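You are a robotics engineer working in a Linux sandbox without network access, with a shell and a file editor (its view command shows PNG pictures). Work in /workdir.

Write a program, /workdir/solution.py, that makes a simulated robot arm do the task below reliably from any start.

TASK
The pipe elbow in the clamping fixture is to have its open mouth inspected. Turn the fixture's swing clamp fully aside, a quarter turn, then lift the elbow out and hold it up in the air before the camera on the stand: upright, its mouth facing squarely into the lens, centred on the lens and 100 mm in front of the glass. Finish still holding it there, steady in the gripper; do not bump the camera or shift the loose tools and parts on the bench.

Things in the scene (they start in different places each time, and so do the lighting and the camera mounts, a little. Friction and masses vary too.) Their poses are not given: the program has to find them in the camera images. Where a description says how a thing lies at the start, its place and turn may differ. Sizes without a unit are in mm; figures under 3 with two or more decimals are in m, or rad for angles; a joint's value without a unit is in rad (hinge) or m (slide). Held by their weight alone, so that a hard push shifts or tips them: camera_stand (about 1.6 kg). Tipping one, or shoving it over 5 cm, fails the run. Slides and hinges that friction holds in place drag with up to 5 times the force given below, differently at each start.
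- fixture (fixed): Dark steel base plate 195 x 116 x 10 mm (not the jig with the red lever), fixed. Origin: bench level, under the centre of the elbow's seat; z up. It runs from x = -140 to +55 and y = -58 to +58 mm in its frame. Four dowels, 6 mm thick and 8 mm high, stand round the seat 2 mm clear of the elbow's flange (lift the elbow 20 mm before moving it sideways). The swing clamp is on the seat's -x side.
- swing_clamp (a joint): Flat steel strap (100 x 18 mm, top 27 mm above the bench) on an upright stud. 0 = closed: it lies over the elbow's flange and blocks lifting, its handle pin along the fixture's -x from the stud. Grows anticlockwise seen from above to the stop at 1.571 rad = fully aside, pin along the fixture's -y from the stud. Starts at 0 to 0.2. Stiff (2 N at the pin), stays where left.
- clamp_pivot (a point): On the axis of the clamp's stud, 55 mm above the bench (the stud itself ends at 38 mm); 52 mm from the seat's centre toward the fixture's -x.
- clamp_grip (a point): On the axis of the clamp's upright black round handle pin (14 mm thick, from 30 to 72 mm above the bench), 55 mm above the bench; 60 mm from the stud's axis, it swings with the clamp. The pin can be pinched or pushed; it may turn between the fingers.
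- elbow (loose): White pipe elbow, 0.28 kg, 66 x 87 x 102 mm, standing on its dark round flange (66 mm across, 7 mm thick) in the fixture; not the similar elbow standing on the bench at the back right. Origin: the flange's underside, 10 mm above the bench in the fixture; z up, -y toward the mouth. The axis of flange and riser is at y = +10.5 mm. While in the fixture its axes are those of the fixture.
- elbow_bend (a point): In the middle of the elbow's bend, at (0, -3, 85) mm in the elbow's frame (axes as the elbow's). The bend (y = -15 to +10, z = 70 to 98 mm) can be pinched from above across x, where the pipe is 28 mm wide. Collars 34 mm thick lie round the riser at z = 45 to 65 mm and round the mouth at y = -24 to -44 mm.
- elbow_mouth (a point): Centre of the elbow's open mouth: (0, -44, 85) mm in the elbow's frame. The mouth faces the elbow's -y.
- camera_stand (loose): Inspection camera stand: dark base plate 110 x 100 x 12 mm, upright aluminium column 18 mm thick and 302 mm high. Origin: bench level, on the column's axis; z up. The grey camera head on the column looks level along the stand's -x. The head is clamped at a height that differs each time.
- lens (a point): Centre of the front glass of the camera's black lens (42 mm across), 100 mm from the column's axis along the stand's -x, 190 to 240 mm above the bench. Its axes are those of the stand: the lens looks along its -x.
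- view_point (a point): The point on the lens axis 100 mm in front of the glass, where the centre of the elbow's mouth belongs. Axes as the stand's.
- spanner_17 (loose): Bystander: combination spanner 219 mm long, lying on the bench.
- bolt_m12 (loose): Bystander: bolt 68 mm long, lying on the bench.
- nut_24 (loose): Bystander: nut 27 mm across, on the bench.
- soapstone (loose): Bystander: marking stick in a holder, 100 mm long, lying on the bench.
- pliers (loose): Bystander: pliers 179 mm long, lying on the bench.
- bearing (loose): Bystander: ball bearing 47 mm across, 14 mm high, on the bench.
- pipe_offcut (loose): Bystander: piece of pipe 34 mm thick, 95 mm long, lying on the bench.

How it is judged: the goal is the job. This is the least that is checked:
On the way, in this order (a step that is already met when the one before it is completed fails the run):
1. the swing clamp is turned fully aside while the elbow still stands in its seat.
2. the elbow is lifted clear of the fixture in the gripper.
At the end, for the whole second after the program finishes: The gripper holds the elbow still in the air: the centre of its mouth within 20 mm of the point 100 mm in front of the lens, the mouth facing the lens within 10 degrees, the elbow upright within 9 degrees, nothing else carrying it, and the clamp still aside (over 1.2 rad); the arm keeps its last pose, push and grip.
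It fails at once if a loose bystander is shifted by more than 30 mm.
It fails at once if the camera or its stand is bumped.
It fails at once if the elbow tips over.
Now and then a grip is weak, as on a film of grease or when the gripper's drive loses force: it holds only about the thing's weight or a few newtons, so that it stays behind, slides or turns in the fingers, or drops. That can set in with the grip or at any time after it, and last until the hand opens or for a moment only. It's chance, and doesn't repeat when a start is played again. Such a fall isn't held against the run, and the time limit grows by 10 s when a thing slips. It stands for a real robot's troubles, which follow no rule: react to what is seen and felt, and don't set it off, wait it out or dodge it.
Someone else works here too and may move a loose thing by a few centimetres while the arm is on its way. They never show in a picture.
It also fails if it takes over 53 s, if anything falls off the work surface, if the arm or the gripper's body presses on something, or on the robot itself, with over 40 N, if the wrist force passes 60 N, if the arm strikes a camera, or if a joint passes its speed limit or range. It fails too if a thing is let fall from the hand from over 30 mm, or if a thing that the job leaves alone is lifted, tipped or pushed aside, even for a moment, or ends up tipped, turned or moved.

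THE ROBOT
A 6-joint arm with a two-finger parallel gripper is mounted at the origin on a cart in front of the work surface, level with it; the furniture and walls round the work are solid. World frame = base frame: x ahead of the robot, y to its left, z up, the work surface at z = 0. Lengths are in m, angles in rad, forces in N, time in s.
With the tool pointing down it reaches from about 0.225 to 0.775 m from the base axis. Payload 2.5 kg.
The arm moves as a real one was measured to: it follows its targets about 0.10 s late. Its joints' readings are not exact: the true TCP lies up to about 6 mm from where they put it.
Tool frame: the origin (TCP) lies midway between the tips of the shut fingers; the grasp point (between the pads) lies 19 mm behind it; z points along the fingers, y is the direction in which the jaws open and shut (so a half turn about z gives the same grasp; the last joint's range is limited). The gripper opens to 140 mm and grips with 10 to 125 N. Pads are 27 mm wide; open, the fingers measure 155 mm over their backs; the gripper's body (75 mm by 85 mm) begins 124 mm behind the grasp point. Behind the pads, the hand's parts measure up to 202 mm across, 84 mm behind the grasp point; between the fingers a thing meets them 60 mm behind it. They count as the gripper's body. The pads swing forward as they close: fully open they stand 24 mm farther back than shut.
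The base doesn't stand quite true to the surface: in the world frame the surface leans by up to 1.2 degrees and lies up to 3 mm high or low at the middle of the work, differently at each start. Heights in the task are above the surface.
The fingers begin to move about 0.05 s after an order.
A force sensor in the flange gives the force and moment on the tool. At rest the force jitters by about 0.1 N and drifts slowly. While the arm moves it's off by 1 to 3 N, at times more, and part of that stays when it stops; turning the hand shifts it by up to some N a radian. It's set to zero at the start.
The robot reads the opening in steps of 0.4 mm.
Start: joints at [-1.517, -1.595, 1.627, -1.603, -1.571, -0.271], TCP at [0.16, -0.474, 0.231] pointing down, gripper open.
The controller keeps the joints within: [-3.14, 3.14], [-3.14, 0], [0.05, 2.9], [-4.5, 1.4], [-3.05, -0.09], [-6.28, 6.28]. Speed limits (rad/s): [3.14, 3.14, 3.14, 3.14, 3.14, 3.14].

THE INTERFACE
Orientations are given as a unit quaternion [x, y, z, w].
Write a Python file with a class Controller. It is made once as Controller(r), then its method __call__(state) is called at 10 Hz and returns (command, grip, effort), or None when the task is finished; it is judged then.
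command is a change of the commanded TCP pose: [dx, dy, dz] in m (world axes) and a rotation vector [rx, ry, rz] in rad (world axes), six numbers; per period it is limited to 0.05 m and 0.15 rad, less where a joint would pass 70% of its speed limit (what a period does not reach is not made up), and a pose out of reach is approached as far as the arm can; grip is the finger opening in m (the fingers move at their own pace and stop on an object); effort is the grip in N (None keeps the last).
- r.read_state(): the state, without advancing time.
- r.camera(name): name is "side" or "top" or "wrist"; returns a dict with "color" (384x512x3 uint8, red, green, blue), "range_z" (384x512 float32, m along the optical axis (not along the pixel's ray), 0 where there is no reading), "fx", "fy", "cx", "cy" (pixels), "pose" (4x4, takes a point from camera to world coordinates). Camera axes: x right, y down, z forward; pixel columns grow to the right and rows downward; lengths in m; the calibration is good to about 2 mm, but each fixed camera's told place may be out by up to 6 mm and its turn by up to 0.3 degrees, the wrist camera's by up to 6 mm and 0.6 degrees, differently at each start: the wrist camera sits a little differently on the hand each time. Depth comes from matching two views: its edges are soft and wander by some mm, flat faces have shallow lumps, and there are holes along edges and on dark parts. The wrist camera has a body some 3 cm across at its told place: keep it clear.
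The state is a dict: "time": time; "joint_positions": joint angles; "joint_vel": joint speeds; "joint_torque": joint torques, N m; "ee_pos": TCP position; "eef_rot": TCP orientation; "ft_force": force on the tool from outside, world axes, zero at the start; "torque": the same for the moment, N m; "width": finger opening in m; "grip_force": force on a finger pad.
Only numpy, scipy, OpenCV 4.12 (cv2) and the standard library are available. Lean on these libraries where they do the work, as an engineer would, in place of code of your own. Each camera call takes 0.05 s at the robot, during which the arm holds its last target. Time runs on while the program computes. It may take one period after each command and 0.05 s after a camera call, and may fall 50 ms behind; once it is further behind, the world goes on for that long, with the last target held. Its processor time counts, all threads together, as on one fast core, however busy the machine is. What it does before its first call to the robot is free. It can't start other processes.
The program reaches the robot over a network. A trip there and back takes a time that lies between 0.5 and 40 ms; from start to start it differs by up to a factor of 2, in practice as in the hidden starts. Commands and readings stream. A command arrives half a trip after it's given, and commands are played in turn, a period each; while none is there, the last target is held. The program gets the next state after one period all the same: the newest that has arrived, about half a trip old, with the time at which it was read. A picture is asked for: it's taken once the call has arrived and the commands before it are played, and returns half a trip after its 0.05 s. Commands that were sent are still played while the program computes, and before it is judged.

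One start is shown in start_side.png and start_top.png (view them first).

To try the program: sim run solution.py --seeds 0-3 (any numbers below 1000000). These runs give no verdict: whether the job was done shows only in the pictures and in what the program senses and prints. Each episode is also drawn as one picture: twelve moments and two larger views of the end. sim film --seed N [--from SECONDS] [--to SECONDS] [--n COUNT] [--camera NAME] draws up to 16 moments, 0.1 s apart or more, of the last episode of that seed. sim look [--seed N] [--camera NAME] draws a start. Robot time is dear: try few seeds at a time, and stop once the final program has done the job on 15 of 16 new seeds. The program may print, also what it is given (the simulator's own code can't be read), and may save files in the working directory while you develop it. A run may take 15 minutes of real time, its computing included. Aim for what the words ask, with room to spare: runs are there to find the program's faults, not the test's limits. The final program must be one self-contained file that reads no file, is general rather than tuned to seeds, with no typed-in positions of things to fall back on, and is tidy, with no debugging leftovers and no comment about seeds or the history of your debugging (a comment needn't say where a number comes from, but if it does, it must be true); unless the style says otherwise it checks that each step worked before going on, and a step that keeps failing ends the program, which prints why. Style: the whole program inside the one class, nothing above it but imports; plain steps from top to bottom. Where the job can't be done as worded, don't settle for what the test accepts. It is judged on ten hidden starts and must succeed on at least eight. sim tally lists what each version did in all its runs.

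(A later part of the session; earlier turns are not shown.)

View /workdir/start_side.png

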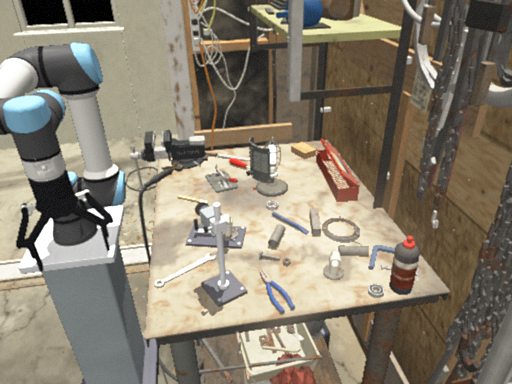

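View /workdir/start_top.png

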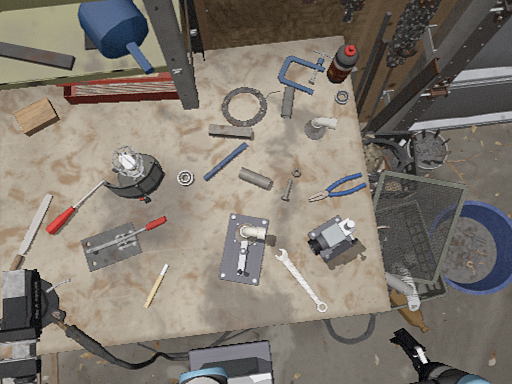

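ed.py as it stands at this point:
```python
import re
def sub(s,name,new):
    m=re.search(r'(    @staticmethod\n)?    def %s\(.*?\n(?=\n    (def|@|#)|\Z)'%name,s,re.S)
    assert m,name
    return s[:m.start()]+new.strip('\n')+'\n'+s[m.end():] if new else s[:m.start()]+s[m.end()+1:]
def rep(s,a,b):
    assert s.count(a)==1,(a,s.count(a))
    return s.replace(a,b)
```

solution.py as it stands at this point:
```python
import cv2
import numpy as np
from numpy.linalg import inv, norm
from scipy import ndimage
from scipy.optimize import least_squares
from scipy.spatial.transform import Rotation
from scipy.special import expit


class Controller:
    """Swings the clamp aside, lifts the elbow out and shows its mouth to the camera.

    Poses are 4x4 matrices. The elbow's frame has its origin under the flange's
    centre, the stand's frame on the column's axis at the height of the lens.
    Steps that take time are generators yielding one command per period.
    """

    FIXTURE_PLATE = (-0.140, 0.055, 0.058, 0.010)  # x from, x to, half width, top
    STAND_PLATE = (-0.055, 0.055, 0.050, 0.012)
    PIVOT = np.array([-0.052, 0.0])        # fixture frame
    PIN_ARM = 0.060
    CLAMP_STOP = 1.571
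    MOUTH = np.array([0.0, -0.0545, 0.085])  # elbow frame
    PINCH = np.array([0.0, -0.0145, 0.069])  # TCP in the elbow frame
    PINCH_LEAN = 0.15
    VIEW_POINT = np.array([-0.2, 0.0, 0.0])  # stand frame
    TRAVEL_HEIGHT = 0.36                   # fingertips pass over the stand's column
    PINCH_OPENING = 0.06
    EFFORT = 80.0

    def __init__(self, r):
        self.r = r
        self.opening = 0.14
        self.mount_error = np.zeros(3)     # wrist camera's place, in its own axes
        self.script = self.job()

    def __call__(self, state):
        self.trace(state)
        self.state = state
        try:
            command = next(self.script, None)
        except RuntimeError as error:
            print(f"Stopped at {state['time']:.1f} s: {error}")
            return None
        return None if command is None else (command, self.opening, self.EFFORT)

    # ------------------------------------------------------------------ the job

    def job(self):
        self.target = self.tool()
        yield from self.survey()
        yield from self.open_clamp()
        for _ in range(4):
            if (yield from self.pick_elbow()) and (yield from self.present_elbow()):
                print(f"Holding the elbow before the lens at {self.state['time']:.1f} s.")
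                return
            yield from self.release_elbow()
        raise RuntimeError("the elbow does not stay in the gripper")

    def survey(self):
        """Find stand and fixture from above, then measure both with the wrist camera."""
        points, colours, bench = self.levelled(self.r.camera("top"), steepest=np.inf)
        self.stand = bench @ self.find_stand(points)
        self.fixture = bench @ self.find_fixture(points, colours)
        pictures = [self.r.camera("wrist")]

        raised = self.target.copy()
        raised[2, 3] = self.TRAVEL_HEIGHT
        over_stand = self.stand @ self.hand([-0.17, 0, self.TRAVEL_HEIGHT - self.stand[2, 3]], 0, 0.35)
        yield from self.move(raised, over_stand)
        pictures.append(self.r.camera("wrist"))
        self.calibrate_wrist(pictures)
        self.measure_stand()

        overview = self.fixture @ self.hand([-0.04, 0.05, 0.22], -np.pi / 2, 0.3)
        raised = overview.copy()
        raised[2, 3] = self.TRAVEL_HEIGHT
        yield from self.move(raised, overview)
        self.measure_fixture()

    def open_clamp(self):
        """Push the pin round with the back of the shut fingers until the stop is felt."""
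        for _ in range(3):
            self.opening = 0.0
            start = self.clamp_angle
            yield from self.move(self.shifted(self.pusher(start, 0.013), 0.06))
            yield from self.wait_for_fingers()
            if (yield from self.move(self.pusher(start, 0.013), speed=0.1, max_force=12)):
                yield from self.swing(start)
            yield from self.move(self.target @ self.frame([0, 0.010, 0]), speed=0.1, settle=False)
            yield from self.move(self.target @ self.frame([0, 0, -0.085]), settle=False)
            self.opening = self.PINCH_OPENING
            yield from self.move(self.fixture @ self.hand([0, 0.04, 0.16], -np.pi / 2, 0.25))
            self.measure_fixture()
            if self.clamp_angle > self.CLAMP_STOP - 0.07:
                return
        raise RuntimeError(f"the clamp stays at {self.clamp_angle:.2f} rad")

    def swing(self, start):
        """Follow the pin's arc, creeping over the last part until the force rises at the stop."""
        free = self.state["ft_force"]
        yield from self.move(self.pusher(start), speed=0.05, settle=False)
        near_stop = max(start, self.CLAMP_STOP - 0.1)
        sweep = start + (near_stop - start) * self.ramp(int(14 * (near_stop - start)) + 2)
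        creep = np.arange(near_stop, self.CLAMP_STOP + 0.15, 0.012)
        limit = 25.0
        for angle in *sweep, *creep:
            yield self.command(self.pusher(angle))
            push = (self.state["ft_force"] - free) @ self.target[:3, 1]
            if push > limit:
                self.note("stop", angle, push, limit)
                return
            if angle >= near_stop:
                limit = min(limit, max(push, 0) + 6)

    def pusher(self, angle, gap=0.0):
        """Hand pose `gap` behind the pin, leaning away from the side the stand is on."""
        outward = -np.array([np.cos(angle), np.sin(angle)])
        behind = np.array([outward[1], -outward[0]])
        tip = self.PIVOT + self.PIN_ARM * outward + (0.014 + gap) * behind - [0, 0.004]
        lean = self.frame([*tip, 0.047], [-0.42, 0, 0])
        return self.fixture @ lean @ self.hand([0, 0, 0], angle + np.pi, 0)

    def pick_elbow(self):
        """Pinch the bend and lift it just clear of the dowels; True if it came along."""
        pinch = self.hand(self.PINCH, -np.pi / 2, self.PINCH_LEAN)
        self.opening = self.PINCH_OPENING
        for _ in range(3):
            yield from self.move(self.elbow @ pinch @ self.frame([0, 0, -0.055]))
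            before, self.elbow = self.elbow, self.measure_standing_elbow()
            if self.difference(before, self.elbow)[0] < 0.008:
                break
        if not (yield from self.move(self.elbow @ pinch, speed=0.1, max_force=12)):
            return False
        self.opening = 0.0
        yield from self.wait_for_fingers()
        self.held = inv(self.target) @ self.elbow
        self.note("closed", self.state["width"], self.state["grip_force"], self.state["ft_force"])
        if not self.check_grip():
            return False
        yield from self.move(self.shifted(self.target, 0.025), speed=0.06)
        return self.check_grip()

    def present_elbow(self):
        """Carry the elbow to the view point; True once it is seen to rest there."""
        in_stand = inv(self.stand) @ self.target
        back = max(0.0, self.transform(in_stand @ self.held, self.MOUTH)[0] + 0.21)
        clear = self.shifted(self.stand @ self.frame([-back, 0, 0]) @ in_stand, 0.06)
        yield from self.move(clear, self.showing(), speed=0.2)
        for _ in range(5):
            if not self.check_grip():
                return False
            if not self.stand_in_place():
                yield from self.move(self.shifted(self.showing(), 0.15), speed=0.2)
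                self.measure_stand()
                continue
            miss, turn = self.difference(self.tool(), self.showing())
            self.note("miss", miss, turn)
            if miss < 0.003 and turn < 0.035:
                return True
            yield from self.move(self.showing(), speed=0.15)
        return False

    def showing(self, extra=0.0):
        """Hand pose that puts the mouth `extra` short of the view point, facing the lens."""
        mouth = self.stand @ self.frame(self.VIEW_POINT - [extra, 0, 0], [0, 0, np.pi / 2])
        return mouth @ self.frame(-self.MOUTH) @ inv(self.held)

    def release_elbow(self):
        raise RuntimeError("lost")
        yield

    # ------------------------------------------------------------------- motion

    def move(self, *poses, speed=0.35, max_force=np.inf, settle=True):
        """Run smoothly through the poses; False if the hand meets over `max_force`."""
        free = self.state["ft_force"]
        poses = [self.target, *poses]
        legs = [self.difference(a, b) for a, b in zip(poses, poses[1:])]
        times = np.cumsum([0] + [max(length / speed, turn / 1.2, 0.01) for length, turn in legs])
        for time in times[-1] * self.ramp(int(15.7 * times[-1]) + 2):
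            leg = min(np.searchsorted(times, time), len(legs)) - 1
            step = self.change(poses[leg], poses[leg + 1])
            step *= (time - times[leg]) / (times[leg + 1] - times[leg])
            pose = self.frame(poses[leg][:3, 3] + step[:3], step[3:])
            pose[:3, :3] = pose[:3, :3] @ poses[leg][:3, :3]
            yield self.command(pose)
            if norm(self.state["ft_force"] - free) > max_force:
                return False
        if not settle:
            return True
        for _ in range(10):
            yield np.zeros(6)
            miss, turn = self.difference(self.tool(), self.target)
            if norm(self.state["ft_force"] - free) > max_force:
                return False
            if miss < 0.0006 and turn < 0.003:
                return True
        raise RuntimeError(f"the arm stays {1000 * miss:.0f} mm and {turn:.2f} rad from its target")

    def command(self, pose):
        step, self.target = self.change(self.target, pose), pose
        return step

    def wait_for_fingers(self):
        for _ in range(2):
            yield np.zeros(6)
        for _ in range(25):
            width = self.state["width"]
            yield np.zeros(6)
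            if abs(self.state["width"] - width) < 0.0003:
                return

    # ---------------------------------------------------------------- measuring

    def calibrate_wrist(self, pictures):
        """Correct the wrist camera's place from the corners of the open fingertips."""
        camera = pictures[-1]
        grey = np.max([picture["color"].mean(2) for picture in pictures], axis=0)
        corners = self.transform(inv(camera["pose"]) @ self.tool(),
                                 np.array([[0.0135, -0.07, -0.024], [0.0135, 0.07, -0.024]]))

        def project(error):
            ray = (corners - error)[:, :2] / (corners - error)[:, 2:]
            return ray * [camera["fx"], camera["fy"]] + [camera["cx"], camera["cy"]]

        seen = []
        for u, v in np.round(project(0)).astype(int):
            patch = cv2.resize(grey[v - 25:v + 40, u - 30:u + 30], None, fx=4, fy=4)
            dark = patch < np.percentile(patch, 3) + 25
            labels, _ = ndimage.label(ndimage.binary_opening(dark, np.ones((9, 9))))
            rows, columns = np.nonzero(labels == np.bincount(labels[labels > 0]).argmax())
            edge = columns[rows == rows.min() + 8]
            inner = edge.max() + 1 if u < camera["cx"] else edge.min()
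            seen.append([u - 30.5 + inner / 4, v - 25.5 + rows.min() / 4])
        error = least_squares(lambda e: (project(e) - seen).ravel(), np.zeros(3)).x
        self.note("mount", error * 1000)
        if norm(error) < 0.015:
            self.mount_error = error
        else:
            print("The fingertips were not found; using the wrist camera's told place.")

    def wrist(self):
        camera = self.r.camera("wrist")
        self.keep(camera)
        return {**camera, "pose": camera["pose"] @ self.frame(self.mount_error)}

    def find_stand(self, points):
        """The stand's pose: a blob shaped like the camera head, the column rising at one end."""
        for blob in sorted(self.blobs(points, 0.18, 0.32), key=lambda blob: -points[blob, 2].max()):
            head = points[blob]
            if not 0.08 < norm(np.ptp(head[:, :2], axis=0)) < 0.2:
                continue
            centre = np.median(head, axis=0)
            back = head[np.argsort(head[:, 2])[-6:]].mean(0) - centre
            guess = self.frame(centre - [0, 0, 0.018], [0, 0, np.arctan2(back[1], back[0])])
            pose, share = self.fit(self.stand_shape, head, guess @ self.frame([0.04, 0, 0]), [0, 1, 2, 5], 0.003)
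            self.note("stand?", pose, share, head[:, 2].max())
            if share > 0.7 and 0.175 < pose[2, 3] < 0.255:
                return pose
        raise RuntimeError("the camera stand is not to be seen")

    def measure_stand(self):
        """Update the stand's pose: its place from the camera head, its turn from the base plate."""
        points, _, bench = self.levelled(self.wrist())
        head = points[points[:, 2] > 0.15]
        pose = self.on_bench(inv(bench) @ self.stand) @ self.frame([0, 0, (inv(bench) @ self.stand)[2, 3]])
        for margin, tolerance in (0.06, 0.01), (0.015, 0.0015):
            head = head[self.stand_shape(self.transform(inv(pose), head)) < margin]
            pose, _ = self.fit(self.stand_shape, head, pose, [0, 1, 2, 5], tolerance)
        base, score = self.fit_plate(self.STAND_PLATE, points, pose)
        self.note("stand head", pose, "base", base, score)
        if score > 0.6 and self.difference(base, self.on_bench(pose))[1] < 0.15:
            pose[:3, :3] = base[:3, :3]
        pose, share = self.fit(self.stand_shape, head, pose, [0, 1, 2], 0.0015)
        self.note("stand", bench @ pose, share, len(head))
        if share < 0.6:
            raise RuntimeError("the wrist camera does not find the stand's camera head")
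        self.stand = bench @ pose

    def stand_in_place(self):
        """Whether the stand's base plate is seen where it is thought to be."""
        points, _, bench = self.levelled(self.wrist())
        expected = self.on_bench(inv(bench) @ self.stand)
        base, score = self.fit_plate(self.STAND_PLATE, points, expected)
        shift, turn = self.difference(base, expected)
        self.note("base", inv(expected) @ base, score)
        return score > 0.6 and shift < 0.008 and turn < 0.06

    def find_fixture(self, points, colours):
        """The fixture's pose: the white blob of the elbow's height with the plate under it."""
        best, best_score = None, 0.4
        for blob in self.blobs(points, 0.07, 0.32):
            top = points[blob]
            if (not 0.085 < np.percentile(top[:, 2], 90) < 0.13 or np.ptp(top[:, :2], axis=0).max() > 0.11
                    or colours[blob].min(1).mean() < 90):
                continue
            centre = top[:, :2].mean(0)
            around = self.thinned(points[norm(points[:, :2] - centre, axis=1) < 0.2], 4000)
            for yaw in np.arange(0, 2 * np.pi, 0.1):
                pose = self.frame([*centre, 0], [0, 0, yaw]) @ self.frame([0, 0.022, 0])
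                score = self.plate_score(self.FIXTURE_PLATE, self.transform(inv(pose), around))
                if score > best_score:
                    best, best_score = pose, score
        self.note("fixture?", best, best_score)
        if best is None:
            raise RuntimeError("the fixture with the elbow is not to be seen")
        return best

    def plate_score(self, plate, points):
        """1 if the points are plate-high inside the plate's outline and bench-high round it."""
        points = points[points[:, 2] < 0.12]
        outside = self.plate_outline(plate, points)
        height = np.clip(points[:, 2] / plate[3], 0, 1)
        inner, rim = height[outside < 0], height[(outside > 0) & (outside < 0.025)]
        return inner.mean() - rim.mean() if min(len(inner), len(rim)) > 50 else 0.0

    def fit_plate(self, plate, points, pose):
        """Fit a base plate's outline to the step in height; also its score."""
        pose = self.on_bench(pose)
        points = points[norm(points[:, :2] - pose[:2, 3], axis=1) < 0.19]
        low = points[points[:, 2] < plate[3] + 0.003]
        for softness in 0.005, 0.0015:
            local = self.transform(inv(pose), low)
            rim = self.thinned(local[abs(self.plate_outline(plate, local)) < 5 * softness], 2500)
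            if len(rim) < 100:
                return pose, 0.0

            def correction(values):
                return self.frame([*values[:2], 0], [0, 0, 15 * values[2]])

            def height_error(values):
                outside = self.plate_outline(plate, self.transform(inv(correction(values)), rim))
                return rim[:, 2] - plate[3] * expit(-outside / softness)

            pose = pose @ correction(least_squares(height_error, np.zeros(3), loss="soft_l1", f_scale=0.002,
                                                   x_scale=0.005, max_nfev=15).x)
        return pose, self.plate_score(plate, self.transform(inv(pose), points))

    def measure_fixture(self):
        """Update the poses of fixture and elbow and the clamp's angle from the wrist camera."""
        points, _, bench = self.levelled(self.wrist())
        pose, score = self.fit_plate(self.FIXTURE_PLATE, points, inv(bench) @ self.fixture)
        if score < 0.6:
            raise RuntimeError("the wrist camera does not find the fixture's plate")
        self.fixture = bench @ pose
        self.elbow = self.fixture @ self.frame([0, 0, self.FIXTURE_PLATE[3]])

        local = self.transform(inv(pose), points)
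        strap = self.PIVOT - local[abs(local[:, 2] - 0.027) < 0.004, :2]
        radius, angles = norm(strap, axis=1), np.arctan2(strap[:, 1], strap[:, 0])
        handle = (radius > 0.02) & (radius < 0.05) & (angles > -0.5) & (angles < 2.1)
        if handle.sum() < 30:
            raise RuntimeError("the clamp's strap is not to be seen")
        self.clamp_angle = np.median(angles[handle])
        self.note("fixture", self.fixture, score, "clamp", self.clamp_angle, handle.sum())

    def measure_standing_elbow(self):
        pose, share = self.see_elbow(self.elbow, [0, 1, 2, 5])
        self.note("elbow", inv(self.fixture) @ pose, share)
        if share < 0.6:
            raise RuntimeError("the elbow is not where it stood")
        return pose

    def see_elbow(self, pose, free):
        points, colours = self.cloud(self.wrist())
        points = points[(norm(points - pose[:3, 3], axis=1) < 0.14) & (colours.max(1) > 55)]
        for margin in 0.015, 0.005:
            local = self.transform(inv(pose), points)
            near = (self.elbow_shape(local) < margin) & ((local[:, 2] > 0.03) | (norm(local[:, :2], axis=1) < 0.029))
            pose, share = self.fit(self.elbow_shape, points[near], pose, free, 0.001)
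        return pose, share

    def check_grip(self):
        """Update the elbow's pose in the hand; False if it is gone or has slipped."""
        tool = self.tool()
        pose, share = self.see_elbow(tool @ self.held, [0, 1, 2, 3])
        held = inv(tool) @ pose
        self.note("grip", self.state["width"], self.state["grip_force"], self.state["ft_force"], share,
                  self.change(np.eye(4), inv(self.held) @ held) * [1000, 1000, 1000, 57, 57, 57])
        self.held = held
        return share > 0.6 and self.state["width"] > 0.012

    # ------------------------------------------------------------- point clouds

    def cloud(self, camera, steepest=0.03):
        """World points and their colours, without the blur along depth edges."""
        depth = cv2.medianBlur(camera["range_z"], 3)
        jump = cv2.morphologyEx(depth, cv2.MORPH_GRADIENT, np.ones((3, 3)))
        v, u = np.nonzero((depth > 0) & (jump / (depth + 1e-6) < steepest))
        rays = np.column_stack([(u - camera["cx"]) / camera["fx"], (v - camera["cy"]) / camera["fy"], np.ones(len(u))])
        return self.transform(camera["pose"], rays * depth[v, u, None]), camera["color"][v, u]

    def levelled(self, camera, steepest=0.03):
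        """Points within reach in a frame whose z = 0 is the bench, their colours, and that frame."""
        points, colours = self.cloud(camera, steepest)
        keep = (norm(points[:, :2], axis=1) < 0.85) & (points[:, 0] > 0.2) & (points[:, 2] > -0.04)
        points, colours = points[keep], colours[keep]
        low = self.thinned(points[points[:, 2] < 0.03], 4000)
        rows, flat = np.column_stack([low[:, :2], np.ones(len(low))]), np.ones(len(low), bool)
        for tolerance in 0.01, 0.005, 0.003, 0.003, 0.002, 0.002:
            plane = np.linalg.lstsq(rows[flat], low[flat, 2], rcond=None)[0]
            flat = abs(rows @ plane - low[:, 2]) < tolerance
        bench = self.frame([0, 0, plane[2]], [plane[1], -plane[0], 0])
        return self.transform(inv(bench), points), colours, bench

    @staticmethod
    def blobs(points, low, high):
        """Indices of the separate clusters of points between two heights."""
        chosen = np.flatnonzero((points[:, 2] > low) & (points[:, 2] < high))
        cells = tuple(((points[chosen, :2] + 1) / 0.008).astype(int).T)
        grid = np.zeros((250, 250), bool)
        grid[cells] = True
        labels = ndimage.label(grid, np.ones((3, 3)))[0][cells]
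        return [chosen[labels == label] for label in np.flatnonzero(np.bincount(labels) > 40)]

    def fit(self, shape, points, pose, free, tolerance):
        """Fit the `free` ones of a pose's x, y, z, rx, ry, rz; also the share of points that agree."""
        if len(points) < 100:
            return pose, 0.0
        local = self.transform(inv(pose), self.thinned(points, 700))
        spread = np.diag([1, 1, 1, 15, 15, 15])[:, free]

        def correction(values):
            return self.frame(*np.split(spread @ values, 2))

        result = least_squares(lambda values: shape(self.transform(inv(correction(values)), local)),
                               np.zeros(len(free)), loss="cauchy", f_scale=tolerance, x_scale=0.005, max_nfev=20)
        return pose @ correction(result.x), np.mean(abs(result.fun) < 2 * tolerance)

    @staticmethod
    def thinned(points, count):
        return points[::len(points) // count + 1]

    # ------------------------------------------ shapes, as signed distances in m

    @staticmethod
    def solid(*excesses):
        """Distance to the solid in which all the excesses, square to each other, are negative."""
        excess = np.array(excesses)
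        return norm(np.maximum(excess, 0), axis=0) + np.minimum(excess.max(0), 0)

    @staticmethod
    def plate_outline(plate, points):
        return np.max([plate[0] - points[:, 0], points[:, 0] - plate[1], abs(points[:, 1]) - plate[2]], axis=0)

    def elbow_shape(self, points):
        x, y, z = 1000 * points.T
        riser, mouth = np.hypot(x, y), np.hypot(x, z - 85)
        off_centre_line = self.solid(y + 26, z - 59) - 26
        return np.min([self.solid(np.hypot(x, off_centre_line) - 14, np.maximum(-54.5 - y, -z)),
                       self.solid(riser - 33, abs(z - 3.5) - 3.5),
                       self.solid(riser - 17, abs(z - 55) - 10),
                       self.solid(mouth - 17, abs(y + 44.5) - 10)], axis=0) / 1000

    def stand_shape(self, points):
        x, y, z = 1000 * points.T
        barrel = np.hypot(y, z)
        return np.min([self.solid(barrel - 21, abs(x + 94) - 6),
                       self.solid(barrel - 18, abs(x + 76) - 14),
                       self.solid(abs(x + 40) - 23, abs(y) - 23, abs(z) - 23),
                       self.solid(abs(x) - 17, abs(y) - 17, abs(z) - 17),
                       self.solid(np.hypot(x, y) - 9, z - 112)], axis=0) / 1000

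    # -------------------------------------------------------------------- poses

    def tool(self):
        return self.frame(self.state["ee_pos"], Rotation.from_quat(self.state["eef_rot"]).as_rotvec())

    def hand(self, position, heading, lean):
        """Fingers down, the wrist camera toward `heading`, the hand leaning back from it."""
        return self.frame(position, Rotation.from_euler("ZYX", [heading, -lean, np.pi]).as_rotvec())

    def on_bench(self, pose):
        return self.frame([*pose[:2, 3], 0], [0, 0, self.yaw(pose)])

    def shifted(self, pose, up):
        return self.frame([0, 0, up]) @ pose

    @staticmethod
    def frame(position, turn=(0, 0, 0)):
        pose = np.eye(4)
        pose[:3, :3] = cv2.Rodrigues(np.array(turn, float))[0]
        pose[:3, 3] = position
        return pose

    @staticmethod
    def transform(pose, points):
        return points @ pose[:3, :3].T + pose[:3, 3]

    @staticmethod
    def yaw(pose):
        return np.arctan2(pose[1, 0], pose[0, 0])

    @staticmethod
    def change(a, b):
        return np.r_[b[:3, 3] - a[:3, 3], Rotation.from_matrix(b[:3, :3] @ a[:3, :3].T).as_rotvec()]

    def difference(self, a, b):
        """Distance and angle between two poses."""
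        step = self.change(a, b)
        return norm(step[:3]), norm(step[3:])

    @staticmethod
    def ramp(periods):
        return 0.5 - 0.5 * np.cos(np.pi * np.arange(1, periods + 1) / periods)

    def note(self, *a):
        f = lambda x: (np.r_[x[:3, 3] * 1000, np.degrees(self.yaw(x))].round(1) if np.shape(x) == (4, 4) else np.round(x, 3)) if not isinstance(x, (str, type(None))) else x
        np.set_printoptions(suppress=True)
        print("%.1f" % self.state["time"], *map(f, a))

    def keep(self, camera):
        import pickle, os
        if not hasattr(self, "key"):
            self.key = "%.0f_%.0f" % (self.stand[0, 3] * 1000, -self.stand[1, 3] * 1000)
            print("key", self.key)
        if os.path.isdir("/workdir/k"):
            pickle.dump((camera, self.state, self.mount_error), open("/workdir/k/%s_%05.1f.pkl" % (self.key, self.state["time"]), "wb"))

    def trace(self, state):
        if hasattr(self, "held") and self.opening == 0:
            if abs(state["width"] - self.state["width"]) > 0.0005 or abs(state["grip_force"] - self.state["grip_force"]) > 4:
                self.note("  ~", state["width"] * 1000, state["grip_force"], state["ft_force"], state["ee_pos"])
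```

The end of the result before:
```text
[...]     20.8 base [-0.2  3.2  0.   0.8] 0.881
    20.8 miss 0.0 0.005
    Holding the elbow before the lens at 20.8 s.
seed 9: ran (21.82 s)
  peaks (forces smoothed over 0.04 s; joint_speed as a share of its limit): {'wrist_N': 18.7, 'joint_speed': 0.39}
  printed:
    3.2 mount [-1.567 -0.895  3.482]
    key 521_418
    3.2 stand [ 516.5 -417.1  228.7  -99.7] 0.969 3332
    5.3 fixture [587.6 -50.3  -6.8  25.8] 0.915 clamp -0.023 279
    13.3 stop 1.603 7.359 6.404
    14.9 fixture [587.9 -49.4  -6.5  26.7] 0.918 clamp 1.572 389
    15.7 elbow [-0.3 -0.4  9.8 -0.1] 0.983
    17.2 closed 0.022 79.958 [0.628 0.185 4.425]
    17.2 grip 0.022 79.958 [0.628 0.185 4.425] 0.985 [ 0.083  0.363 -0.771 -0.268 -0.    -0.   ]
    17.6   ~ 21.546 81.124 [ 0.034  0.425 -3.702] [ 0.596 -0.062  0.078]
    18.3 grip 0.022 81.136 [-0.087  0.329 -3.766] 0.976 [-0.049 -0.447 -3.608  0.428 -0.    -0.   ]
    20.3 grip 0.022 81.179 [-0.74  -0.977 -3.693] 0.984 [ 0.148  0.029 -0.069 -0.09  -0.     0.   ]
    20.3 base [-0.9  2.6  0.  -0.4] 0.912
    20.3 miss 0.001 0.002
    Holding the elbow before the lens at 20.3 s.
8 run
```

```bash
cd /workdir; cat > chk.py <<'E'
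# independent check: lens vs mouth in the last wrist picture
import pickle,glob,sys,numpy as np
from numpy.linalg import inv
from solution import Controller
np.set_printoptions(suppress=True,precision=1)
keys=sorted({f[2:-10] for f in glob.glob('k/*')})
for k in keys:
    cam,st,m=pickle.load(open(sorted(glob.glob('k/%s_*'%k))[-1],'rb'))
    c=Controller(None);c.state=st;c.note=lambda*a:None
    cam={**cam,'pose':cam['pose']@c.frame(m)}
    P,col,b=c.levelled(cam);T=inv(b)@c.tool()
    e=T@inv(c.hand(c.PINCH,-np.pi/2,c.PINCH_LEAN))
    for mg in(.015,.005):
        L=c.transform(inv(e),P);e,sh=c.fit(c.elbow_shape,P[(c.elbow_shape(L)<mg)&(col.max(1)>55)],e,[0,1,2,3,5],.001)
    mouth=c.transform(e,c.MOUTH)
    s=c.frame(mouth,[0,0,c.yaw(e)-np.pi/2])@c.frame([.2,0,0])
    base,sc=c.fit_plate(c.STAND_PLATE,P,s);s[:3,:3]=base[:3,:3]
    L=c.transform(inv(s),P);n=c.stand_shape(L)<.02
    s2,sh2=c.fit(c.stand_shape,P[n],s,[0,1,2],.0015)
    print(k,st['time'].__round__(1),'n',n.sum(),'mouth-viewpoint mm',(c.transform(inv(s2),mouth)-c.VIEW_POINT)*1000,'yaw %.1f tilt %.1f'%(np.degrees(c.yaw(inv(base)@e))-90,np.degrees(np.arccos(e[2,2]))),round(sh,2),round(sh2,2))
E
python3 chk.py
python3 - <<'E'
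import pickle,glob,numpy as np
from solution import Controller
# height of the jig lever and lamp
cam,st,m=pickle.load(open(sorted(glob.glob('k/529_411_*'))[1],'rb'))
c=Controller(None);P,col,b=c.levelled({**cam,'pose':cam['pose']@c.frame(m)})
k=(P[:,1]>.06)&(P[:,2]>.03)&(P[:,2]<.235)&(P[:,0]>.5)&(P[:,0]<.64)&(col.max(1)>60)
for y in np.arange(.06,.22,.02):
    q=P[k&(P[:,1]>y)&(P[:,1]<y+.02)]
    if len(q):print(round(y,2),len(q),q.min(0).round(3),q.max(0).round(3))
E
cat > clr.py <<'E'
import numpy as np
from numpy.linalg import inv
from solution import Controller
c=Controller(None);rng=np.random.default_rng(0)
def hand(w):
    p=[]
    for z,hy,hx in[(0,w/2+8,13.5),(-30,w/2+8,13.5),(-60,w/2+12,13.5),(-85,w/2+38,19),(-120,max(50,w/3+48),19),(-150,62,20),(-143,42,37),(-180,63,37),(-220,42,42),(-260,42,42),(-300,42,42)]:
        p+=[(a*hx,b*hy,z) for a in(-1,0,1) for b in(-1,-.5,0,.5,1)]
    p+=[(81+a,-14+b,-224+d) for a in(-16,16) for b in(-16,16) for d in(-16,16)]
    return np.array(p)/1000
res={}
for i in range(1500):
    c.fixture=c.frame([rng.uniform(.52,.585),rng.uniform(-.15,.015),0],[0,0,rng.uniform(-.72,.72)])@c.frame([.0425,0,0])
    c.stand=c.frame([rng.uniform(.44,.56),rng.uniform(-.45,-.32),rng.uniform(.19,.24)],[0,0,-np.pi/2+rng.uniform(-.37,.37)])
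    def d(n,T,w):
        q=c.transform(T,hand(w));res.setdefault(n,[]).append(c.stand_shape(c.transform(inv(c.stand),q)).min())
    for a in(0,.4,.8,1.2,1.6): d('push%.1f'%a,c.pusher(a),0); d('up%.1f'%a,c.shifted(c.pusher(a,.013),.06),0)
    d('retreat',c.pusher(1.6,.01)@c.frame([0,0,-.085]),60)
    d('overview',c.fixture@c.hand([-0.04,0.05,0.22],-np.pi/2,.3),140)
    e=c.fixture@c.frame([0,0,.01])@c.hand(c.PINCH,-np.pi/2,c.PINCH_LEAN)
    d('pinch',e,60);d('pre',e@c.frame([0,0,-.055]),60)
for n,v in res.items(): print(n,(np.percentile(v,[0,.5,2,10])*1000).round())
E
python3 clr.py
```

```text
448_322 20.5 n 806 mouth-viewpoint mm [ 0.1 -5.7  3.1] yaw -0.1 tilt 0.3 1.0 0.74
453_444 20.1 n 1030 mouth-viewpoint mm [-0.1  3.1 -1.9] yaw -1.8 tilt 0.3 0.99 0.99
474_336 19.4 n 941 mouth-viewpoint mm [-0.6 -2.2 -2.2] yaw 0.7 tilt 0.3 1.0 1.0
477_445 19.9 n 1084 mouth-viewpoint mm [  0.7 -11.1  -3.5] yaw 2.4 tilt 0.4 1.0 0.89
488_439 19.9 n 1379 mouth-viewpoint mm [ 0.5 -1.3  0.7] yaw -0.7 tilt 0.3 0.98 1.0
519_371 22.9 n 936 mouth-viewpoint mm [-1.   1.9 -1.1] yaw -0.3 tilt 0.0 1.0 1.0
521_418 20.3 n 1263 mouth-viewpoint mm [ 1.3 -3.9  1.7] yaw 0.0 tilt 0.4 0.99 0.98
529_411 20.8 n 1083 mouth-viewpoint mm [-0.   1.1 -2.7] yaw -0.8 tilt 0.4 1.0 1.0
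550_369 19.7 n 1307 mouth-viewpoint mm [0.8 1.  0.2] yaw -1.8 tilt 0.4 0.99 1.0
562_352 19.9 n 1303 mouth-viewpoint mm [-0.7 -0.6  1.7] yaw -0.0 tilt 0.4 1.0 1.0
0.08 201 [0.581 0.082 0.101] [0.599 0.1   0.111]
0.1 244 [0.576 0.1   0.092] [0.594 0.12  0.106]
0.12 200 [0.574 0.12  0.084] [0.59  0.14  0.099]
0.14 54 [0.57  0.14  0.071] [0.579 0.16  0.087]
0.16 75 [0.567 0.161 0.063] [0.574 0.18  0.074]
0.18 78 [0.551 0.18  0.03 ] [0.571 0.2   0.066]
0.2 276 [0.545 0.2   0.031] [0.574 0.22  0.057]
push0.0 [ 50.  78.  97. 141.]
up0.0 [ 59.  88. 107. 149.]
push0.4 [ 31.  51.  76. 119.]
up0.4 [ 38.  65.  84. 126.]
push0.8 [20. 41. 59. 99.]
up0.8 [ 20.  52.  69. 108.]
push1.2 [24. 39. 56. 90.]
up1.2 [18. 40. 60. 97.]
push1.6 [12. 40. 54. 88.]
up1.6 [ 1. 32. 48. 86.]
retreat [ 25.  47.  68. 105.]
overview [ 77. 105. 120. 161.]
pinch [ 39.  58.  77. 109.]
pre [ 51.  69.  89. 126.]
```

```bash
cd /workdir; cat > p2.py <<'E'
from ed import *
s=open('solution.py').read()
s=rep(s,"            yield from self.release_elbow()\n","            yield from self.release_elbow()\n            yield from self.find_elbow()\n")
s=sub(s,'pusher','''
    def pusher(self, angle, gap=0.0):
        """Hand pose `gap` behind the pin, leaning away from the stand the more the nearer it is."""
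        outward = -np.array([np.cos(angle), np.sin(angle)])
        behind = np.array([outward[1], -outward[0]])
        lens = self.transform(inv(self.fixture) @ self.stand, self.LENS)
        lean = np.interp(norm(lens[:2] - self.PIVOT), [0.15, 0.23], [0.42, 0.1])
        tip = self.PIVOT + self.PIN_ARM * outward + (0.014 + gap) * behind - [0, 0.01 * lean]
        return self.fixture @ self.frame([*tip, 0.047], [-lean, 0, 0]) @ self.hand([0, 0, 0], angle + np.pi, 0)
''')
s=rep(s,"    VIEW_POINT = np.array([-0.2, 0.0, 0.0])  # stand frame\n","    LENS = np.array([-0.1, 0.0, 0.0])      # stand frame\n    VIEW_POINT = np.array([-0.2, 0.0, 0.0])\n")
s=sub(s,'pick_elbow','''
    def pick_elbow(self):
        """Pinch the bend and lift it just clear of the dowels; True if it came along firmly."""
        pinch = self.hand(self.PINCH, -np.pi / 2, self.PINCH_LEAN)
        self.opening = self.PINCH_OPENING
        self.held = None
        for _ in range(3):
            yield from self.move(self.elbow @ pinch @ self.frame([0, 0, -0.055]))
            before = self.elbow
            self.elbow, share = self.see_elbow(before, self.UPRIGHT)
            self.note("elbow", inv(self.fixture) @ self.elbow, share)
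            if share < 0.7:
                return False
            if self.difference(before, self.elbow)[0] < 0.008:
                break
        if not (yield from self.move(self.elbow @ pinch, speed=0.1, max_force=12)):
            return False
        self.opening = 0.0
        yield from self.wait_for_fingers()
        self.held = inv(self.target) @ self.elbow
        if self.slip() > 0.006:
            return False
        yield from self.move(self.shifted(self.target, 0.025), speed=0.06)
        return self.slip() < 0.003 and self.grip_is_firm()
''')
s=sub(s,'present_elbow','''
    def present_elbow(self):
        """Carry the elbow to the view point; True once it is seen to rest there."""
        yield from self.move(self.clear_of_stand(self.target), self.showing(), speed=0.2)
        slips = 0
        for _ in range(8):
            slip = self.slip()
            slips += slip > 0.002
            if slip > 0.012 or slips > 1 or not self.grip_is_firm():
                return False
            if not self.stand_in_place():
                yield from self.move(self.shifted(self.showing(), 0.15), speed=0.2)
                self.measure_stand()
            miss, turn = self.difference(self.tool(), self.showing())
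            self.note("miss", miss, turn)
            if miss > 0.004 or turn > 0.035:
                yield from self.move(self.showing(), speed=0.2)
            elif slip > 0.002:
                yield from self.wait(4)
            else:
                return True
        raise RuntimeError("the stand does not stay where it is measured")
''')
s=sub(s,'showing','''
    def showing(self):
        """Hand pose that puts the mouth on the view point, facing the lens."""
        mouth = self.stand @ self.frame(self.VIEW_POINT, [0, 0, np.pi / 2])
        return mouth @ self.frame(-self.MOUTH) @ inv(self.held)

    def clear_of_stand(self, pose):
        """Waypoint between a pose just over the seat and the view point: over the pin, off the lens."""
        back = max(0.0, (inv(self.stand) @ pose)[0, 3] + 0.25)
        return self.frame([0, 0, 0.06] - back * self.stand[:3, 0]) @ pose
''')
s=sub(s,'release_elbow','''
    def release_elbow(self):
        """Set the elbow down where it was picked up, if it is still in the hand, and let go."""
        if self.held is not None and self.state["width"] > self.EMPTY:
            print(f"The elbow is not held firmly at {self.state['time']:.1f} s; setting it down.")
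            down = self.elbow @ inv(self.held)
            if self.difference(self.target, down)[0] > 0.04:
                above = self.shifted(down, 0.025)
                yield from self.move(self.clear_of_stand(above), above, speed=0.2)
                self.slip()
            if self.state["width"] > self.EMPTY:
                yield from self.move(self.elbow @ inv(self.held), speed=0.04, max_force=10)
        self.opening = self.PINCH_OPENING
        yield from self.wait_for_fingers()
        yield from self.move(self.shifted(self.target, 0.055))

    def find_elbow(self):
        """Look for the elbow where it stood, and failing that all round from above."""
        pose, share = self.see_elbow(self.elbow, self.UPRIGHT)
        self.note("again", inv(self.fixture) @ pose, share)
        if share > 0.85 and self.difference(pose, self.elbow)[0] < 0.006:
            self.elbow = pose
            return
        print(f"Searching for the elbow at {self.state['time']:.1f} s.")
        self.opening = 0.14
        middle = (self.elbow[:3, 3] + self.transform(self.stand, self.VIEW_POINT)) / 2
        lookout = self.hand([*middle[:2], self.TRAVEL_HEIGHT], self.yaw(self.stand), 0.2)
        yield from self.move(self.at_travel_height(self.target), lookout)
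        points, colours, bench = self.levelled(self.wrist())
        fits = []
        for top in self.elbow_tops(points, colours):
            centre = [*top[:, :2].mean(0), top[:, 2].max() - 0.102]
            for yaw in np.arange(8) * np.pi / 4:
                guess = self.frame(centre, [0, 0, yaw]) @ self.frame([0, 0.024, 0])
                fits.append(self.fit(self.elbow_shape, top, guess, self.UPRIGHT, 0.0007))
                self.note("cand", *fits[-1])
        pose, share = max(fits, key=lambda fit: fit[1], default=(None, 0.0))
        if share < 0.7:
            raise RuntimeError("the elbow fell and is not to be seen standing upright")
        self.elbow = bench @ pose
        bend = self.transform(inv(self.stand) @ self.elbow, self.PINCH)
        if bend[0] > -0.17 and abs(bend[1]) < 0.11:
            raise RuntimeError("the elbow fell too near the camera to be picked up")
        above = self.elbow @ self.hand(self.PINCH, -np.pi / 2, self.PINCH_LEAN)
        self.opening = self.PINCH_OPENING
        yield from self.move(self.at_travel_height(above), settle=False)
''')
s=sub(s,'measure_standing_elbow','')
s=sub(s,'check_grip','''
    def slip(self):
        """Update the elbow's pose in the hand; how far its mouth or foot moved there (inf: gone)."""
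        tool = self.tool()
        pose, share = self.see_elbow(tool @ self.held, self.IN_JAWS)
        self.note("grip", self.state["width"], self.state["grip_force"], self.state["ft_force"], share,
                  self.change(np.eye(4), inv(tool @ self.held) @ pose) * [1000, 1000, 1000, 57, 57, 57])
        if share < 0.7 or self.state["width"] < self.EMPTY:
            return np.inf
        marks = np.array([self.MOUTH, [0, 0, 0.03]])
        moved = self.transform(pose, marks) - self.transform(tool @ self.held, marks)
        self.held = inv(tool) @ pose
        return norm(moved, axis=1).max()

    def grip_is_firm(self):
        return self.state["grip_force"] > self.EFFORT / 2
''')
s=rep(s,"    EFFORT = 80.0\n","""    EMPTY = 0.012                          # a smaller opening holds no elbow
    EFFORT = 80.0
    UPRIGHT = [0, 1, 2, 5]                 # what a fit may change of x, y, z, rx, ry, rz
    IN_JAWS = [0, 1, 2, 3]
""")
s=s.replace("[0, 1, 2, 5], ","self.UPRIGHT, ")
s=rep(s,'''        for blob in self.blobs(points, 0.07, 0.32):
            top = points[blob]
            if (not 0.085 < np.percentile(top[:, 2], 90) < 0.13 or np.ptp(top[:, :2], axis=0).max() > 0.11
                    or colours[blob].min(1).mean() < 90):
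                continue
''','''        for top in self.elbow_tops(points, colours):
''')
s=rep(s,"    def plate_score(",'''    def elbow_tops(self, points, colours):
        """The pale blobs as high and as small as the top of a standing elbow."""
        return [points[blob] for blob in self.blobs(points, 0.07, 0.32)
                if 0.085 < np.percentile(points[blob, 2], 90) < 0.13
                and np.ptp(points[blob, :2], axis=0).max() < 0.11 and colours[blob].min(1).mean() > 70]

    def plate_score(''')
s=rep(s,'''        raised = self.target.copy()
        raised[2, 3] = self.TRAVEL_HEIGHT
''','')
s=rep(s,"self.move(raised, over_stand)","self.move(self.at_travel_height(self.target), over_stand)")
s=rep(s,'''        raised = overview.copy()
        raised[2, 3] = self.TRAVEL_HEIGHT
''','')
s=rep(s,"self.move(raised, overview)","self.move(self.at_travel_height(overview), overview)")
s=rep(s,"    def shifted(","""    def at_travel_height(self, pose):
        return self.shifted(pose, self.TRAVEL_HEIGHT - pose[2, 3])

    def shifted(""")
s=rep(s,'''    def wait_for_fingers(self):
        for _ in range(2):
            yield np.zeros(6)
''','''    @staticmethod
    def wait(periods):
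        yield from np.zeros((periods, 6))

    def wait_for_fingers(self):
        yield from self.wait(2)
''')
s=rep(s,"self.hand([0, 0.04, 0.16]","self.hand([-0.015, 0.035, 0.16]")
s=rep(s,'hasattr(self, "held") and','getattr(self, "held", None) is not None and')
open('solution.py','w').write(s)
E
python3 p2.py
# development variants: (1) forced put-back from the view point, (2) elbow set down elsewhere, then searched for
(sed 's/^class Controller/class Base/' solution.py; cat <<'E'

class Controller(Base):
    n = 0
    def present_elbow(self):
        ok = yield from Base.present_elbow(self)
        self.n += 1
        if self.n == 1: return False
        if self.n == 2:
            spot = self.fixture @ self.frame([-0.105, 0.02, 0.0105], [0, 0, 1.2])
            down = spot @ inv(self.held)
            yield from self.move(self.shifted(down, 0.1))
            yield from self.move(down, speed=0.08, max_force=10)
            self.held = None
            return False
        return ok
E
) > dev1.py; rm k/*; sim run dev1.py --seeds 10-11 | grep -v "stand?\|fixture?\|stand head"
```

```text
seed 10: ran (47.14 s)
  peaks (forces smoothed over 0.04 s; joint_speed as a share of its limit): {'wrist_N': 20.84, 'joint_speed': 0.36}
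  printed:
    2.7 mount [ 5.287 -3.258 -1.774]
    key 436_398
    2.7 stand [ 444.3 -399.6  220.7  -78.8] 0.972 3234
    5.3 fixture [631.9  -1.5  -5.2  -8.9] 0.91 clamp 0.082 240
    13.0 stop 1.591 17.691 14.236
    14.6 fixture [631.8  -1.1  -4.7  -8.3] 0.909 clamp 1.585 378
    15.3 elbow [-0.2 -0.3 10.4 -0.6] 0.993
    16.9 grip 0.022 83.819 [0.283 0.438 6.111] 0.997 [-0.138 -0.268 -1.031 -0.944  0.    -0.   ]
    18.0 grip 0.022 82.37 [ 0.234  0.392 -3.49 ] 1.0 [-0.123 -0.169  0.033 -0.032 -0.    -0.   ]
    21.0 grip 0.022 82.325 [ 0.171 -0.117 -2.678] 0.998 [-0.052 -0.148 -0.102 -0.248  0.     0.   ]
    21.0 base [-0.6  1.   0.  -0.1] 0.895
    21.0 miss 0.001 0.004
    The elbow is not held firmly at 21.0 s; setting it down.
    24.1 grip 0.022 82.37 [ 0.548  0.751 -2.839] 0.994 [ 0.24   0.329 -0.229  0.287 -0.    -0.   ]
    26.4 again [-1.4  0.2 10.4  0.8] 0.997
    26.9 elbow [-0.9 -0.5 10.5 -0.1] 0.997
    28.5 grip 0.022 83.324 [0.315 0.79  5.621] 0.995 [-0.023 -0.227 -0.892 -0.582  0.    -0.   ]
    29.6 grip 0.022 81.926 [ 0.22   0.622 -3.372] 0.997 [-0.068 -0.279 -0.22  -0.376  0.     0.   ]
    32.6 grip 0.022 81.89 [-0.021 -0.188 -3.076] 1.0 [-0.21  -0.273  0.096 -0.101 -0.    -0.   ]
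    32.6 base [-0.9  1.   0.  -0.4] 0.882
    32.6 miss 0.0 0.002
    37.5 again [-0.9 -0.4  9.4 -0.1] 1.0
    39.5 elbow [-0.9 -0.4 10.5 -0.1] 1.0
    41.1 grip 0.0 0.0 [-0.14   0.726  0.598] 0.998 [ 1.074  7.762  0.375  0.148 -0.     0.   ]
    42.4 again [-0.9 -0.4 10.4 -0.1] 1.0
    42.9 elbow [-0.9 -1.7 10.4 -0.1] 1.0
    44.5 grip 0.0 0.0 [0.21  0.688 0.536] 0.997 [4.378 3.231 0.398 0.025 0.    0.   ]
    45.7 again [-0.9  2.3 10.4 -0.1] 1.0
    Stopped at 45.7 s: the elbow does not stay in the gripper
seed 11: ran (47.29 s, 0.05 s of it while the program computed)
  peaks (forces smoothed over 0.04 s; joint_speed as a share of its limit): {'wrist_N': 20.79, 'joint_speed': 0.48}
  printed:
    2.6 mount [-1.384 -5.016 -0.787]
    key 426_383
    2.6 stand [ 427.  -381.3  190.6  -76.7] 0.959 2730
    5.6 fixture [ 578.1 -191.9  -11.7  -60.1] 0.922 clamp 0.203 259
    13.3 stop 1.627 12.838 12.741
    14.9 fixture [ 578.1 -192.9  -10.8  -60. ] 0.93 clamp 1.595 384
    15.6 elbow [-0.3  0.  10.5  0.1] 0.992
    17.2 grip 0.022 98.601 [-1.487  2.098  8.712] 0.994 [-0.121 -0.098 -1.135 -0.911  0.    -0.   ]
    18.3 grip 0.022 96.359 [-1.29   2.29  -2.964] 0.989 [ 0.066  0.159  0.136  0.163  0.    -0.   ]
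    21.4 grip 0.022 96.279 [-0.006  0.47  -2.59 ] 0.997 [-0.05  -0.203 -0.151 -0.291 -0.     0.   ]
    21.4 base [0.3 3.6 0.  0.7] 0.893
    21.4 miss 0.0 0.005
    The elbow is not held firmly at 21.4 s; setting it down.
    24.5 grip 0.022 96.356 [-1.775  2.983 -2.075] 0.998 [ 0.137 -0.012  0.004  0.17   0.     0.   ]
    26.8 again [-1.4 -1.  10.5 -0. ] 0.993
    27.2 elbow [-0.7 -0.6 10.4 -0.7] 0.992
    28.8 grip 0.022 107.21 [-1.82   2.411  9.648] 0.997 [ 0.086 -0.656 -0.921 -0.843  0.     0.   ]
    29.9 grip 0.022 103.904 [-1.272  2.247 -2.889] 0.998 [-0.165 -0.32  -0.187 -0.465  0.    -0.   ]
    33.0 grip 0.022 103.807 [ 0.052  0.675 -2.491] 1.0 [-0.169  0.007  0.208  0.232  0.    -0.   ]
    33.0 base [-0.2  3.5  0.   0.1] 0.888
    33.0 miss 0.0 0.005
    37.6 again [-0.7 -0.3  9.  -0.7] 1.0
    39.6 elbow [-0.7 -0.3 10.5 -0.7] 1.0
    41.3 grip 0.0 0.0 [-1.299  2.16   0.961] 0.998 [ 3.674  7.872  0.456  0.207 -0.    -0.   ]
    42.5 again [-0.7 -0.5 10.4 -0.7] 1.0
    43.0 elbow [-0.7 -0.5 10.4 -0.7] 1.0
    44.7 grip 0.0 0.0 [-1.687  2.332  1.387] 1.0 [ 0.     4.139  0.485  0.324  0.    -0.   ]
    45.9 again [-0.7 -0.5 10.5 -0.7] 1.0
    Stopped at 45.9 s: the elbow does not stay in the gripper
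seed 10 drawn, picture: /workdir/pics/film_23_10.png
seed 11 drawn, picture: /workdir/pics/film_23_11.png
2 run
```

```bash
cd /workdir; python3 - <<'E'
from ed import *
s=open('solution.py').read()
s=sub(s,'see_elbow','''
    def see_elbow(self, pose, free):
        """Fit the elbow near `pose` in a wrist picture; also the share that agrees (0: not there)."""
        points, colours = self.cloud(self.wrist())
        points = points[(norm(points - pose[:3, 3], axis=1) < 0.14) & (colours.max(1) > 55)]
        for margin in 0.02, 0.005:
            local = self.transform(inv(pose), points)
            near = self.elbow_shape(local) < margin
            pipe, flange = near & (local[:, 2] > 0.05), near & (norm(local[:, :2], axis=1) < 0.029)
            if pipe.sum() < 300:
                return pose, 0.0
            pose, share = self.fit(self.elbow_shape, points[pipe | flange if margin < 0.01 else pipe], pose, free, 0.001)
        return pose, share
''')
open('solution.py','w').write(s)
E
(sed 's/^class Controller/class Base/' solution.py; cat <<'E'

class Controller(Base):
    def job(self):
        import pickle
        cam = self.r.camera("top")
        points, colours, bench = self.levelled(cam, steepest=np.inf)
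        pickle.dump((cam, self.r.camera("wrist"), self.state), open("/workdir/d/t_%d.pkl" % cam["color"].sum(), "wb"))
        self.find_stand(points); self.find_fixture(points, colours)
        return
        yield
E
) > dev2.py; sim run dev2.py --seeds 100-129 | grep "?\|Stop" | paste - -
```

```text
    0.0 stand? [ 489.9 -395.4  221.8  -74.4] 0.937 0.294	    0.0 fixture? [604.3 -55.7   0.  -22. ] 0.755
    0.0 stand? [ 457.3 -383.7  192.   -90.3] 0.942 0.294	    0.0 fixture? [563.8  25.8   0.    0. ] 0.665
    0.0 stand? [ 556.8 -329.9  215.2  -64.3] 0.939 0.297	    0.0 fixture? [636.6   1.9   0.    5.7] 0.787
    0.0 stand? [ 421.  -421.7  238.6  -85.9] 0.961 0.295	    0.0 fixture? [559.9 -84.1   0.   22.9] 0.702
    0.0 stand? [ 515.2 -375.3  227.4  -74.1] 0.928 0.295	    0.0 fixture? [ 575.8 -153.1    0.   -33.4] 0.712
    0.0 stand? [ 490.7 -434.7  204.   -87.5] 0.946 0.284	    0.0 fixture? [627.9  -2.8   0.    5.7] 0.715
    0.0 stand? [ 529.4 -400.1  196.4  -63.4] 0.985 0.284	    0.0 fixture? [ 572.  -230.4    0.   -33.4] 0.736
    0.0 stand? [ 484.  -336.7  194.5 -100.7] 0.969 0.293	    0.0 fixture? [561.9 -53.7   0.   17.2] 0.668
    0.0 stand? [ 406.  -420.   195.5  -91.4] 0.943 0.294	    0.0 fixture? [527.3  21.6   0.  -22. ] 0.705
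    0.0 stand? [ 604.2 -354.7  202.3  -69.5] 0.961 0.284	    0.0 fixture? [628.2   2.6   0.  -22. ] 0.586
    0.0 stand? [ 465.6 -382.6  220.   -96.4] 0.947 0.287	    0.0 fixture? [ 628.  -157.4    0.    -4.8] 0.668
    0.0 stand? [ 526.9 -388.9  228.9  -68.5] 0.94 0.293	    0.0 fixture? [ 610.2 -154.2    0.   -10.5] 0.72
    0.0 stand? [ 533.  -451.5  230.6  -66.7] 0.974 0.295	    0.0 fixture? [521.3 -17.3   0.  -33.4] 0.645
    0.0 stand? [ 512.5 -424.   217.   -89.7] 0.973 0.295	    0.0 fixture? [ 598.  -123.2    0.   -27.7] 0.723
    0.0 stand? [ 464.6 -457.   224.7  -69.9] 0.95 0.29	    0.0 fixture? [ 537.7 -113.8    0.   -10.5] 0.718
    0.0 stand? [ 571.3 -395.1  193.   -88.4] 0.983 0.289	    0.0 fixture? [652.9  35.2   0.   51.6] 0.644
    0.0 stand? [ 562.8 -416.4  232.9  -74.6] 0.903 0.291	    0.0 fixture? [613.6 -24.6   0.   22.9] 0.753
    0.0 stand? [ 438.8 -425.3  233.9 -113. ] 0.957 0.291	    0.0 fixture? [ 559.5 -141.     0.   -16.2] 0.626
    0.0 stand? [ 431.1 -388.7  211.3  -75.1] 0.935 0.292	    0.0 fixture? [567.8 -73.5   0.  -22. ] 0.675
    0.0 stand? [ 539.3 -380.8  220.7  -92.3] 0.943 0.288	    0.0 fixture? [546.6 -83.8   0.  -22. ] 0.749
    0.0 stand? [ 516.7 -403.7  201.8  -89. ] 0.943 0.284	    0.0 fixture? [ 590.3 -117.5    0.    11.5] 0.689
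    0.0 stand? [ 454.4 -422.7  212.8  -67.8] 0.917 0.295	    0.0 fixture? [ 528.2 -176.     0.   -16.2] 0.701
    0.0 stand? [ 501.8 -415.   192.8  -80.1] 0.951 0.287	    0.0 fixture? [607.  -36.1   0.  -16.2] 0.667
    0.0 stand? [ 495.6 -351.5  200.1  -65.9] 0.929 0.286	    0.0 fixture? [ 570.4 -212.3    0.   -39.1] 0.705
    0.0 stand? [ 475.9 -435.   204.5  -66.9] 0.944 0.294	    0.0 fixture? [533.6  26.1   0.   28.6] 0.773
    0.0 stand? [ 445.5 -406.7  227.1  -89.4] 0.97 0.297	    0.0 fixture? [598.1 -61.    0.  -33.4] 0.719
    0.0 stand? [ 573.  -399.5  210.8  -91.9] 0.93 0.29	    0.0 fixture? [ 623.5 -153.3    0.     5.7] 0.743
    0.0 stand? [ 526.9 -321.4  206.6  -80. ] 0.934 0.286	    0.0 fixture? [575.9 -98.8   0.  -10.5] 0.718
    0.0 stand? [ 449.8 -362.5  223.7  -65.6] 0.912 0.292	    0.0 fixture? [615.2 -16.1   0.    5.7] 0.68
    0.0 stand? [ 433.9 -364.8  213.4 -103.2] 0.966 0.298	    0.0 fixture? [ 547.  -210.9    0.   -10.5] 0.637
```

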